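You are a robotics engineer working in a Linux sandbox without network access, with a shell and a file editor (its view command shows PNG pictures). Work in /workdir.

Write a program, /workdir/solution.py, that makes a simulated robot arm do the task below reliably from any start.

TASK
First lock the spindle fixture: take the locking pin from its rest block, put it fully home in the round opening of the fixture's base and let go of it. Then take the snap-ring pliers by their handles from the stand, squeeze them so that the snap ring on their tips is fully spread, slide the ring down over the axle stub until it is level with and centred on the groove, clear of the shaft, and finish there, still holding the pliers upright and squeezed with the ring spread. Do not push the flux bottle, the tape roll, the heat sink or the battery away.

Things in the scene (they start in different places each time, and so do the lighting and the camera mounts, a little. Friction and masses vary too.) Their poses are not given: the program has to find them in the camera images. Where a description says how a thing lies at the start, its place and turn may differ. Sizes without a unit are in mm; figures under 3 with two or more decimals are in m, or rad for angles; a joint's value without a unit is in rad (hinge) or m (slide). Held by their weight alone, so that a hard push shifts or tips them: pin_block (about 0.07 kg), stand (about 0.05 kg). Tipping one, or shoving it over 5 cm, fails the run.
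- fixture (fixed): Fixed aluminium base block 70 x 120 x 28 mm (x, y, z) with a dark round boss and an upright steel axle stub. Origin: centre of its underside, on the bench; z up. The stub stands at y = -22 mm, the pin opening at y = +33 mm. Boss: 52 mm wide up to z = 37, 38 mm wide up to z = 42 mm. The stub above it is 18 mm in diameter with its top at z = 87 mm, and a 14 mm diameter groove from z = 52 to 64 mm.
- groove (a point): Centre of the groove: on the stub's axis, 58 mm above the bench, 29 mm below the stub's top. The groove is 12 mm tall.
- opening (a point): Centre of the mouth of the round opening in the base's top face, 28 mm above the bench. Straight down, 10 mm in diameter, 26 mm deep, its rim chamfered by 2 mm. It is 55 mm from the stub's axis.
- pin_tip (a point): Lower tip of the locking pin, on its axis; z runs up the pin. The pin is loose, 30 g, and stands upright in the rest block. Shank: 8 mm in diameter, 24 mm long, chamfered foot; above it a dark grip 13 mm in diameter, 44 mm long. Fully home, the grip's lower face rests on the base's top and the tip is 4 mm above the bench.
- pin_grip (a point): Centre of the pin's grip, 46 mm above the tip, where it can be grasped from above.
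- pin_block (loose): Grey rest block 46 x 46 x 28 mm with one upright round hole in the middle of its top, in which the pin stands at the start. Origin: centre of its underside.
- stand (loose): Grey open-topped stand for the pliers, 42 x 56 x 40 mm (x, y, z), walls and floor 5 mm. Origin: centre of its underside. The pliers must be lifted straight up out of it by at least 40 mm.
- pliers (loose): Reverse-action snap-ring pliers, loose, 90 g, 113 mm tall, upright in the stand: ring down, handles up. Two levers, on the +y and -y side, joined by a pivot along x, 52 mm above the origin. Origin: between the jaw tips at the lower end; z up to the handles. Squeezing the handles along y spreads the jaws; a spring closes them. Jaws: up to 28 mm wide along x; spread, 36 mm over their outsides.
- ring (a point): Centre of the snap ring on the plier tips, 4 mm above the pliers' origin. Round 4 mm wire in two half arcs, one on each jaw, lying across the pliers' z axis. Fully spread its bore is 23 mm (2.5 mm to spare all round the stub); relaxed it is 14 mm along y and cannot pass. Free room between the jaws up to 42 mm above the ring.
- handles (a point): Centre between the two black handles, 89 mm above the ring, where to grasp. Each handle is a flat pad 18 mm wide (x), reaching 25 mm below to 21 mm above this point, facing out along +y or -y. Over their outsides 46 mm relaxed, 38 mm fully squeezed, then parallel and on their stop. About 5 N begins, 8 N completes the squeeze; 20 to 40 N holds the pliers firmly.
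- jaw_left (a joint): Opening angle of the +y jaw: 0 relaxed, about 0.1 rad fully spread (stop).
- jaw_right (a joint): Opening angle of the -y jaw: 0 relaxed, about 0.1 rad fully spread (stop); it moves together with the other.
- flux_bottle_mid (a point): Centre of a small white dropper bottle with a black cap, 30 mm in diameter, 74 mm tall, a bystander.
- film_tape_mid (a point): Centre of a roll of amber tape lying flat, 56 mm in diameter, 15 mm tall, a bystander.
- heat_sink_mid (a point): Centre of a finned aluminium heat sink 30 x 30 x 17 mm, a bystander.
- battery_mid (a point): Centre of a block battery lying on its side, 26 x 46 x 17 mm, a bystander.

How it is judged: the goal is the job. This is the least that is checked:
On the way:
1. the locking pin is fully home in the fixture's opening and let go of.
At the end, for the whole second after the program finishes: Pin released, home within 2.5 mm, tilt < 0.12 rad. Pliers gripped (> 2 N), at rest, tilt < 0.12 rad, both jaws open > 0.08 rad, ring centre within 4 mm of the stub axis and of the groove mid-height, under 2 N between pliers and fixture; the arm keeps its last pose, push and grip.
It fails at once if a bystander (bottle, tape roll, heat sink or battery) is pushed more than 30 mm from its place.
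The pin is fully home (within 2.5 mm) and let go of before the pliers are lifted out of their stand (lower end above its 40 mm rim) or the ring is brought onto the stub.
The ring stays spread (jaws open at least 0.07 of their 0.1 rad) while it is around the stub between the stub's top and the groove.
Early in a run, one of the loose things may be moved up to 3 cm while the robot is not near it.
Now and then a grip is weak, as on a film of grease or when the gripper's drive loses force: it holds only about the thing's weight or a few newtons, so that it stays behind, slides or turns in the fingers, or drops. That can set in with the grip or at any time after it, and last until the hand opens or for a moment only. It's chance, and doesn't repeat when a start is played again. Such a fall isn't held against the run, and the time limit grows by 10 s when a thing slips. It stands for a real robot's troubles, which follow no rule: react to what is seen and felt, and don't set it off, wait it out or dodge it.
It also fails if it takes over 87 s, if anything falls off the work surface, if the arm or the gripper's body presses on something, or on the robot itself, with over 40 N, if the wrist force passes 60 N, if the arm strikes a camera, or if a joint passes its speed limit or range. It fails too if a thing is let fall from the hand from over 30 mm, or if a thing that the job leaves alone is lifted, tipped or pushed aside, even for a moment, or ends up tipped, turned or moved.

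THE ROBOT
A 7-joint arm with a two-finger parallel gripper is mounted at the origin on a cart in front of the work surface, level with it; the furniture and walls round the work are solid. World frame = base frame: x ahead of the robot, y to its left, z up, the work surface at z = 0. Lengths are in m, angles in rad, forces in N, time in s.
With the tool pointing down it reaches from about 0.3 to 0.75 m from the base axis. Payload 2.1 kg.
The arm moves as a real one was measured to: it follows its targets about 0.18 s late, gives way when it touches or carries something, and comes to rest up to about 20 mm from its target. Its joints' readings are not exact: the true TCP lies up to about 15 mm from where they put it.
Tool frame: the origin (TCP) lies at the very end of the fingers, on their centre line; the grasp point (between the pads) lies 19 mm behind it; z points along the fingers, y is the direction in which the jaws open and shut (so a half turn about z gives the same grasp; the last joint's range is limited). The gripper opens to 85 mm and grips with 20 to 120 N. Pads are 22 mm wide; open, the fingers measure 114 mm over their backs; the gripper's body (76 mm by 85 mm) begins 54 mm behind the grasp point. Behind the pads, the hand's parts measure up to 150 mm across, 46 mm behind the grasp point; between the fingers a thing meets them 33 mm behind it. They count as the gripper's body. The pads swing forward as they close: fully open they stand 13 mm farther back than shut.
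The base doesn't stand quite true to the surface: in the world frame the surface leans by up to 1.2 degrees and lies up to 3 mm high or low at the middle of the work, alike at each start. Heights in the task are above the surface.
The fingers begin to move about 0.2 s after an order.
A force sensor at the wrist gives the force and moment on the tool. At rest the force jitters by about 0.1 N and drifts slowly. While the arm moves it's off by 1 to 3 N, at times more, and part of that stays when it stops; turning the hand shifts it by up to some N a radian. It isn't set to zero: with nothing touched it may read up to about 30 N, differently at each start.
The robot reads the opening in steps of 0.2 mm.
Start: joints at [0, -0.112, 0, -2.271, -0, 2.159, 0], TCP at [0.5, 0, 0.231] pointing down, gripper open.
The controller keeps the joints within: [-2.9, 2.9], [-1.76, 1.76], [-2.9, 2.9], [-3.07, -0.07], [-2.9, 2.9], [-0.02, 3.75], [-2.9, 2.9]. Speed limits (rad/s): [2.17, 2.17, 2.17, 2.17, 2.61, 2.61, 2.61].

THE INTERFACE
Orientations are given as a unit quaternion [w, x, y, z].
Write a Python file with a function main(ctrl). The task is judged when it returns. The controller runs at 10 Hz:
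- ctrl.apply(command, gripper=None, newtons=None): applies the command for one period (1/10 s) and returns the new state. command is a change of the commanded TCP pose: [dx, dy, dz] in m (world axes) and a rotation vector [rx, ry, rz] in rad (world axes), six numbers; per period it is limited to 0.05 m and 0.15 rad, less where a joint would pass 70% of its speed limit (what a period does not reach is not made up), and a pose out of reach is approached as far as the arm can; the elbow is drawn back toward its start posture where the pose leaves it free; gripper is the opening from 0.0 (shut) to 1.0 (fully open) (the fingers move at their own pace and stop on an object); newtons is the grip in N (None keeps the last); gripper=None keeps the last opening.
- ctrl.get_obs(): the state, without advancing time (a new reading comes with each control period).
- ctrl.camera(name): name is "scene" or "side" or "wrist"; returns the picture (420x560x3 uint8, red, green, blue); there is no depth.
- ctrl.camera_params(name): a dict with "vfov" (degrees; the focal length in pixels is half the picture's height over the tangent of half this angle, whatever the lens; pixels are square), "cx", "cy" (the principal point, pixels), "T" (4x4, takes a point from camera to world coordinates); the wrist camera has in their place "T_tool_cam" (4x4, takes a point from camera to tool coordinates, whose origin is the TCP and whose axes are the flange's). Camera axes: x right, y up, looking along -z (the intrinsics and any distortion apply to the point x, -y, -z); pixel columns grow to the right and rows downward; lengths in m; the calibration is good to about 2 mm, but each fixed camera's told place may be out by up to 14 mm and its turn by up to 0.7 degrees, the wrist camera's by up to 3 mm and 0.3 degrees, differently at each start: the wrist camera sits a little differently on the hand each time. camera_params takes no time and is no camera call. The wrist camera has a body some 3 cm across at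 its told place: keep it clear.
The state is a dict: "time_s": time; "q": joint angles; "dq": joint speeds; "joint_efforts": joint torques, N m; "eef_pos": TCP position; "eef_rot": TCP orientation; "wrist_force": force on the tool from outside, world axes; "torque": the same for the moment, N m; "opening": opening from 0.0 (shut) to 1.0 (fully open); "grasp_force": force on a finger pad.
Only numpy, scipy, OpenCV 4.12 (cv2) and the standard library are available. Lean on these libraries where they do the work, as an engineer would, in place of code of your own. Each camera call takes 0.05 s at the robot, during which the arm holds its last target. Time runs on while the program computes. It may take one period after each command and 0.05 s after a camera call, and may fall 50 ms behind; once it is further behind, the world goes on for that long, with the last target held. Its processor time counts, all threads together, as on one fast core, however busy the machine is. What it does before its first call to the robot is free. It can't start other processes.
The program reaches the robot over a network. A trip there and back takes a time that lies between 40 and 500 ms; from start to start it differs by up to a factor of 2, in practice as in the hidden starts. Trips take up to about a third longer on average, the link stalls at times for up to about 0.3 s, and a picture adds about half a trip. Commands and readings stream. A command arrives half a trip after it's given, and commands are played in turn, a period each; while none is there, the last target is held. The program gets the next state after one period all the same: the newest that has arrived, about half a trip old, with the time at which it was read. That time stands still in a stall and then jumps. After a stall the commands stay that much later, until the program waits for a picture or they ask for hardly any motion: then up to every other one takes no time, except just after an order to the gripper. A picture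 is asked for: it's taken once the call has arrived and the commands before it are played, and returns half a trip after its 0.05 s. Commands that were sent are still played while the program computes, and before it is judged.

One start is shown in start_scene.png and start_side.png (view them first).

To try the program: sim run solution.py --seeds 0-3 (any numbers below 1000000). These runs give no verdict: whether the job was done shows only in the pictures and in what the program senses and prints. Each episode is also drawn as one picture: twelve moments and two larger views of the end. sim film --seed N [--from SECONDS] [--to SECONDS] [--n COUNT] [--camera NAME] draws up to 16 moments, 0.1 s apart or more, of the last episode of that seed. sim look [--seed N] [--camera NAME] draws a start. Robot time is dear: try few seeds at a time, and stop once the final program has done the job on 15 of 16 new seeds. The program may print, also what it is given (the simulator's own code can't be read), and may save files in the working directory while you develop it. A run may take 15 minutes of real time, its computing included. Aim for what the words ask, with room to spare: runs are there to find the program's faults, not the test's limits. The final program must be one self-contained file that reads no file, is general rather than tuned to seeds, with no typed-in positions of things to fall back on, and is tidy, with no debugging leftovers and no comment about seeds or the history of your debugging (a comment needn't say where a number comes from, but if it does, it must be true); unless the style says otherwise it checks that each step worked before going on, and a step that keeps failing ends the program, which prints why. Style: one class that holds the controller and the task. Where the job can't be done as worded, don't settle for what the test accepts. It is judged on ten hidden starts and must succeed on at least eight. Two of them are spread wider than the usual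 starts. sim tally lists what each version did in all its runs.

View /workdir/start_scene.png

View /workdir/start_side.png

```bash
cd /workdir; ls -la; sim --help; sim run --help; sim look --help; sim film --help; nproc; python3 -V
```

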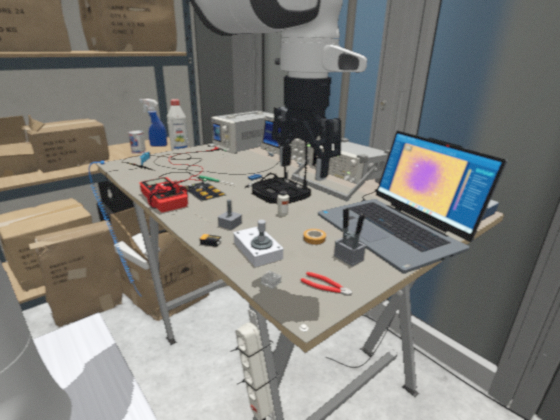

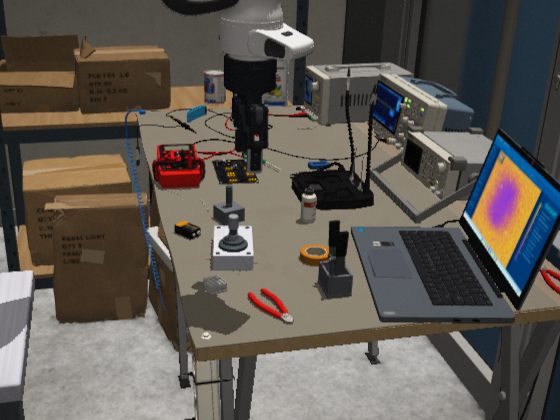

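```text
total 728
drwxr-xr-x  3 agent agent   4096 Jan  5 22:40 .
drwxr-xr-x 23 root  root    4096 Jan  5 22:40 ..
drwxr-xr-x  2 agent agent   4096 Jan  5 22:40 pics
-rw-r--r--  1 agent agent 362545 Jan  1  1970 start_scene.png
-rw-r--r--  1 agent agent 364619 Jan  1  1970 start_side.png
usage: sim [-h] {run,look,film,tally} ...

positional arguments:
  {run,look,film,tally}

options:
  -h, --help            show this help message and exit
usage: sim run [-h] [--seeds SEEDS] [--film] program

positional arguments:
  program

options:
  -h, --help     show this help message and exit
  --seeds SEEDS
  --film
usage: sim look [-h] [--seed SEED] [--camera CAMERA]

options:
  -h, --help       show this help message and exit
  --seed SEED
  --camera CAMERA
usage: sim film [-h] [--seed SEED] [--from START] [--to STOP] [--n N]
                [--camera CAMERA]

options:
  -h, --help       show this help message and exit
  --seed SEED
  --from START
  --to STOP
  --n N
  --camera CAMERA
4
Python 3.13.15
```

```bash
cd /workdir; for s in 0 1 2 3 4 5; do for c in wrist side scene; do sim look --seed $s --camera $c; done; done; ls pics; sim tally
```

```text
picture: /workdir/pics/look_1.png
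picture: /workdir/pics/look_2.png
picture: /workdir/pics/look_3.png
picture: /workdir/pics/look_4.png
picture: /workdir/pics/look_5.png
picture: /workdir/pics/look_6.png
picture: /workdir/pics/look_7.png
picture: /workdir/pics/look_8.png
picture: /workdir/pics/look_9.png
picture: /workdir/pics/look_10.png
picture: /workdir/pics/look_11.png
picture: /workdir/pics/look_12.png
picture: /workdir/pics/look_13.png
picture: /workdir/pics/look_14.png
picture: /workdir/pics/look_15.png
picture: /workdir/pics/look_16.png
picture: /workdir/pics/look_17.png
picture: /workdir/pics/look_18.png
look_1.png
look_10.png
look_11.png
look_12.png
look_13.png
look_14.png
look_15.png
look_16.png
look_17.png
look_18.png
look_2.png
look_3.png
look_4.png
look_5.png
look_6.png
look_7.png
look_8.png
look_9.png
no runs yet
```

```bash
cd /workdir; cat > mont.py <<'E'
import sys,cv2,numpy as np
def mont(out,files,cols,scale=1):
    ims=[cv2.imread(f) if isinstance(f,str) else f for f in files]
    ims=[cv2.resize(i,None,fx=scale,fy=scale,interpolation=cv2.INTER_CUBIC) for i in ims]
    while len(ims)%cols: ims.append(ims[0]*0)
    cv2.imwrite(out,np.vstack([np.hstack(ims[i:i+cols]) for i in range(0,len(ims),cols)]))
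if __name__=='__main__': mont(sys.argv[1],sys.argv[4:],int(sys.argv[2]),float(sys.argv[3]))
E
python3 mont.py m1.png 3 1 pics/look_{1..9}.png; python3 mont.py m2.png 3 1 pics/look_{10..18}.png
```

View /workdir/m1.png

View /workdir/m2.png

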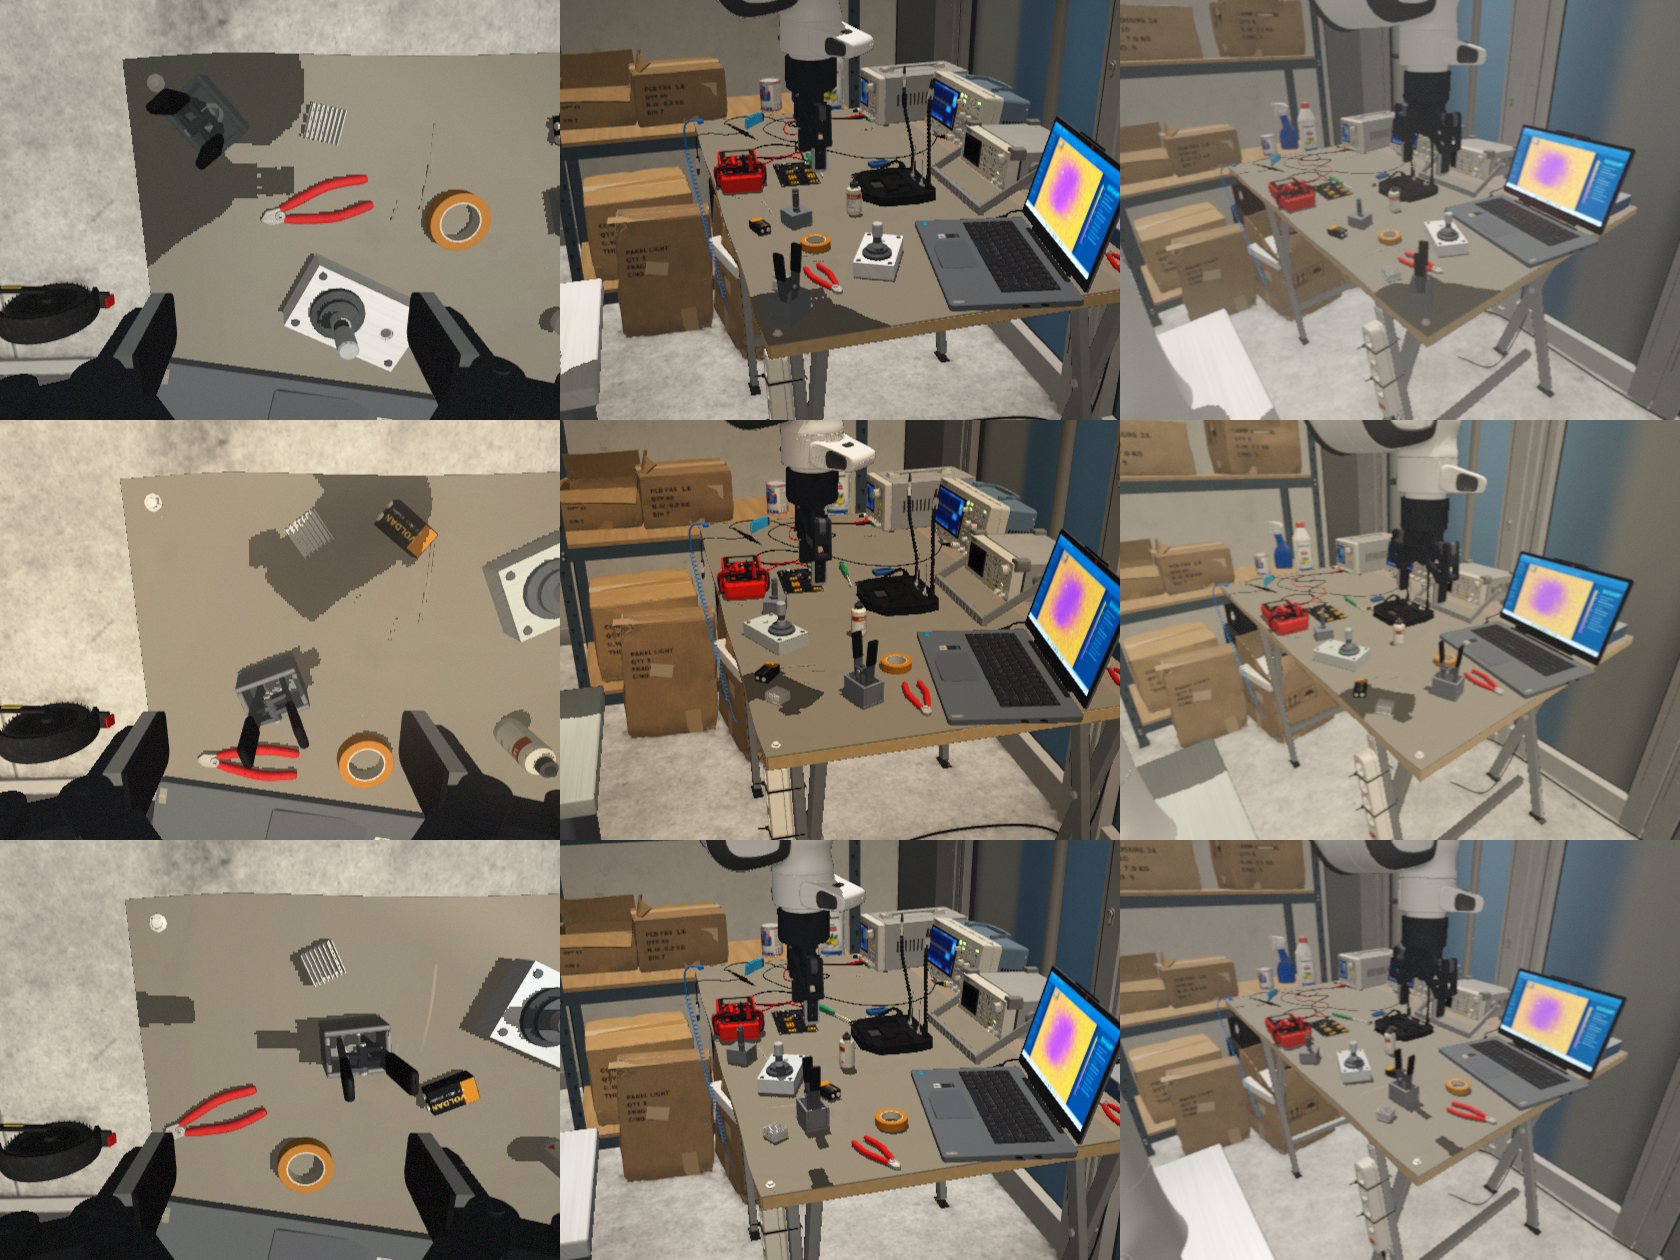

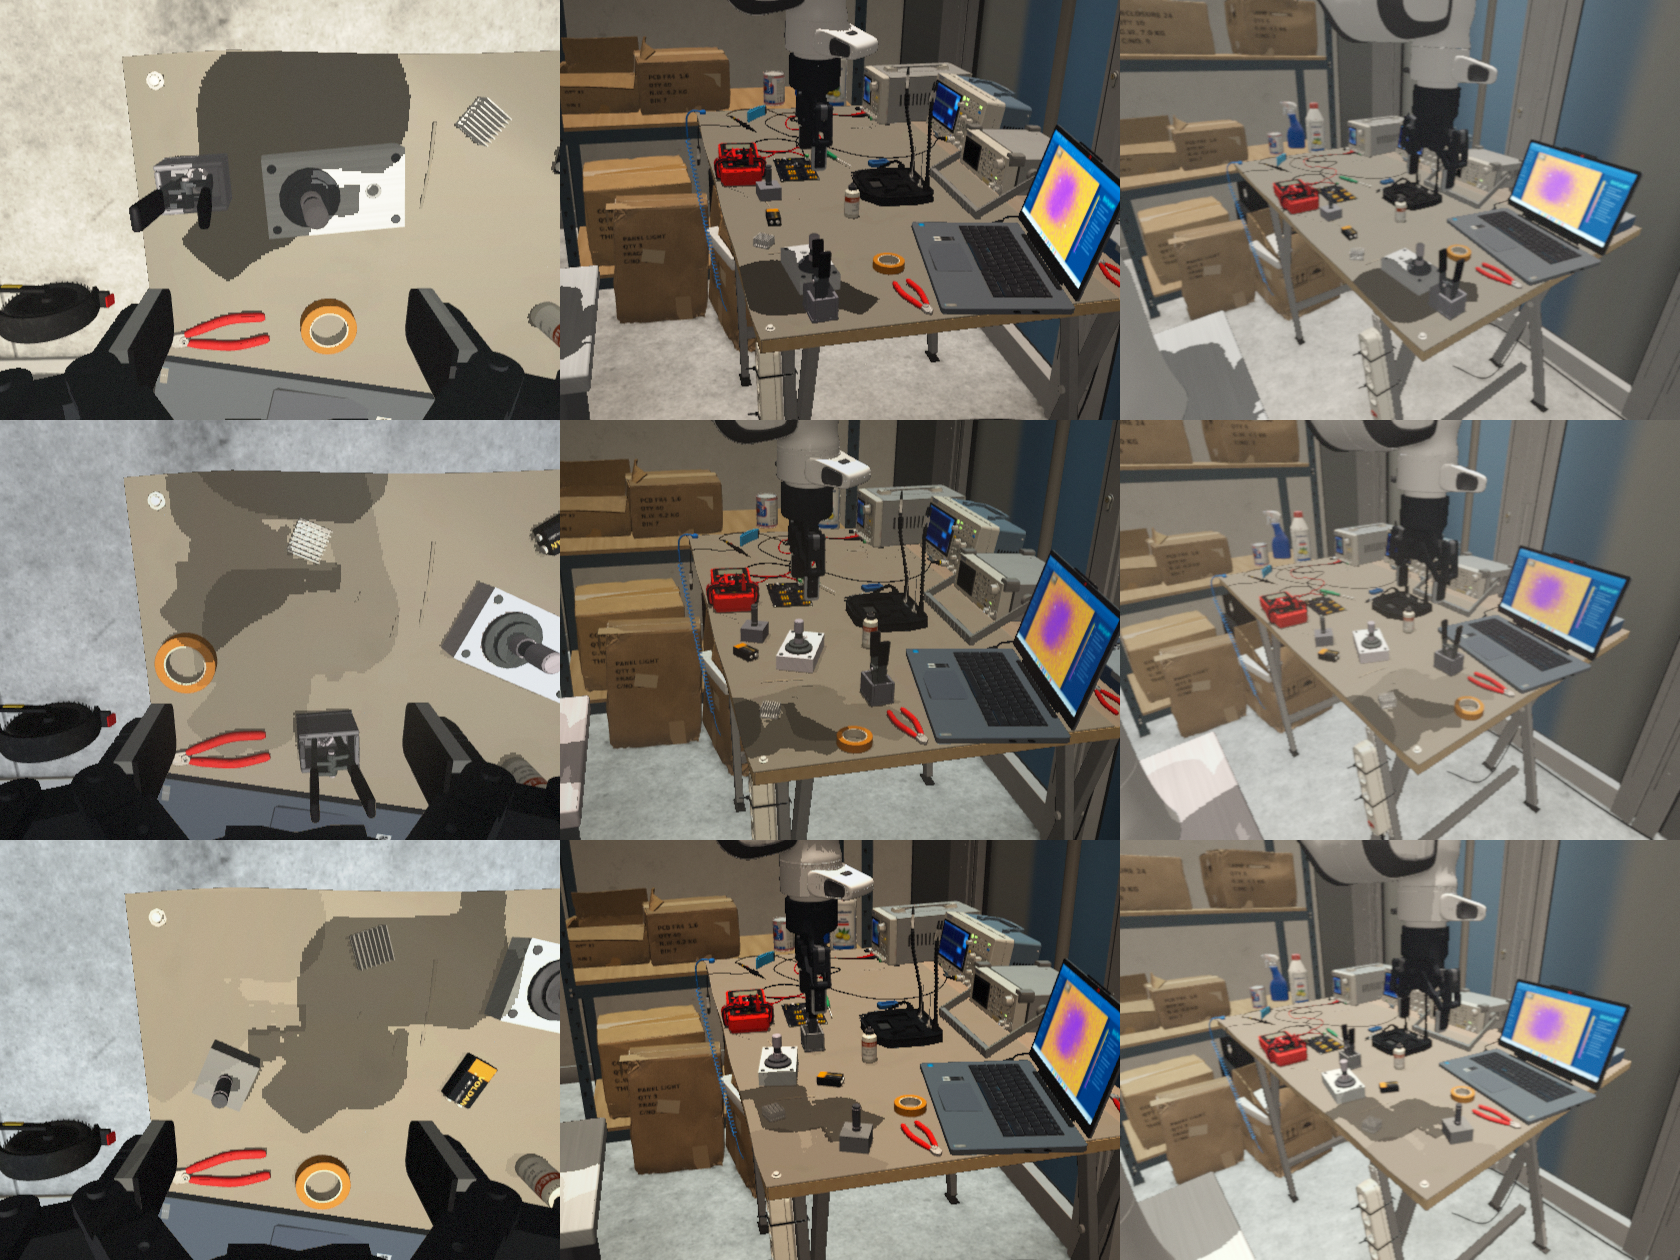

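```bash
cd /workdir; mkdir -p d; cat > probe.py <<'E'
import numpy as np, pickle, time, os
from scipy.spatial.transform import Rotation as Rot
np.set_printoptions(precision=4,suppress=True,linewidth=200)
def main(ctrl):
    P={n:ctrl.camera_params(n) for n in('scene','side','wrist')}
    print(P); s=ctrl.get_obs(); print(s)
    log=[];shots=[]
    cmd=np.array(s['eef_pos'])
    def go(p,n,hold,g=None):
        nonlocal cmd
        p0=cmd.copy()
        for i in range(n+hold):
            u=min(1,(i+1)/n); u=u*u*(3-2*u)
            t=p0+(np.array(p)-p0)*u
            s=ctrl.apply(np.r_[t-cmd,0,0,0],g); cmd=t
            log.append((cmd.copy(),s))
    def shot(n='wrist'):
        a=ctrl.get_obs(); im=ctrl.camera(n); b=ctrl.get_obs()
        print(n,a['time_s'],b['time_s'],b['eef_pos'],cmd)
        shots.append((n,im,b))
    shot();shot('side');shot('scene')
    for p in([.5,0,.32],[.5,.12,.32],[.5,.24,.32],[.5,.24,.2],[.5,.1,.2],[.5,-.04,.2],[.42,-.04,.2]):
        go(p,10,20); shot()
    for d in (.001,.002,.003,.004,.005,.007,.004,.001,-.002):
        go([.42+d,-.04+d,.2+d],1,10)
    go(cmd,1,15,0.0);shot()
    go(cmd,1,15,0.45);shot()
    pickle.dump((P,log,shots),open('/workdir/d/probe_%d.pk'%time.time_ns(),'wb'))
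E
time sim run probe.py --seeds 1; ls d
```

```text
seed 1: ran (39.93 s)
  peaks (forces smoothed over 0.04 s; joint_speed as a share of its limit): {'wrist_N': 1.03, 'joint_speed': 0.17}
  printed:
    {'scene': {'vfov': 60.94359638781701, 'cx': 273.04340095566454, 'cy': 208.47997404860408, 'T': array([[ 0.7936,  0.263 , -0.5487,  0.1124],
           [-0.6084,  0.3305, -0.7215, -0.4305],
           [-0.0084,  0.9064,  0.4223,  0.4414],
           [ 0.    ,  0.    ,  0.    ,  1.    ]])}, 'side': {'vfov': 32.45140076004274, 'cx': 264.34440249483487, 'cy': 202.0802782918055, 'T': array([[ 0.9708,  0.1224, -0.2061,  0.2847],
           [-0.2386,  0.4114, -0.8797, -0.9975],
           [-0.0229,  0.9032,  0.4286,  0.628 ],
           [ 0.    ,  0.    ,  0.    ,  1.    ]])}, 'wrist': {'vfov': 55.182009270552726, 'cx': 280.54463204241017, 'cy': 211.93805858142147, 'T_tool_cam': array([[ 0.0002, -0.951 , -0.3093, -0.0804],
           [-1.    , -0.0008,  0.0017,  0.0031],
           [-0.0019,  0.3093, -0.951 , -0.1428],
           [ 0.    ,  0.    ,  0.    ,  1.    ]])}}
    {'time_s': 0.0, 'q': array([ 0.    , -0.1093,  0.    , -2.2718,  0.    ,  2.1592, -0.    ]), 'dq': array([-0.0008, -0.    ,  0.0007, -0.0002,  0.0002,  0.0009,  0.0003]), 'joint_efforts': array([  0.2259, -26.4425,   0.1698,  22.8313,   0.5986,   2.5704,  -0.0248]), 'eef_pos': array([0.4993, 0.    , 0.2297]), 'eef_rot': array([-0.    ,  1.    ,  0.    , -0.0017]), 'wrist_force': array([ 1.1439, -7.3705, -3.3331]), 'torque': array([-0.0192,  0.0337, -0.1074]), 'grasp_force': 0.0, 'opening': 0.9988992974238876}
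    wrist 0.0 0.2583 [0.4994 0.     0.2297] [0.4993 0.     0.2297]
    side 0.2583 0.6167 [0.4994 0.     0.2297] [0.4993 0.     0.2297]
    scene 0.6167 0.9833 [ 0.4993 -0.      0.2297] [0.4993 0.     0.2297]
    wrist 3.975 4.3333 [ 0.5023 -0.      0.3132] [0.5  0.   0.32]
    wrist 7.3583 7.725 [0.4985 0.1174 0.3154] [0.5  0.12 0.32]
    wrist 10.725 11.125 [0.4987 0.2386 0.3151] [0.5  0.24 0.32]
    wrist 14.125 14.5 [0.4993 0.2396 0.197 ] [0.5  0.24 0.2 ]
    wrist 17.5 17.8583 [0.5025 0.1035 0.1954] [0.5 0.1 0.2]
    wrist 20.8667 21.275 [ 0.5028 -0.0367  0.1957] [ 0.5  -0.04  0.2 ]
    wrist 24.275 24.6583 [ 0.4219 -0.0367  0.1968] [ 0.42 -0.04  0.2 ]
    wrist 36.1583 36.5333 [ 0.4198 -0.0393  0.1946] [ 0.418 -0.042  0.198]
    wrist 38.1333 38.525 [ 0.4198 -0.0395  0.1946] [ 0.418 -0.042  0.198]
seed 1 drawn, picture: /workdir/pics/film_1_1.png
1 run
probe_1799216048139696923.pk

real	1m7.563s
user	0m0.033s
sys	0m0.014s
```

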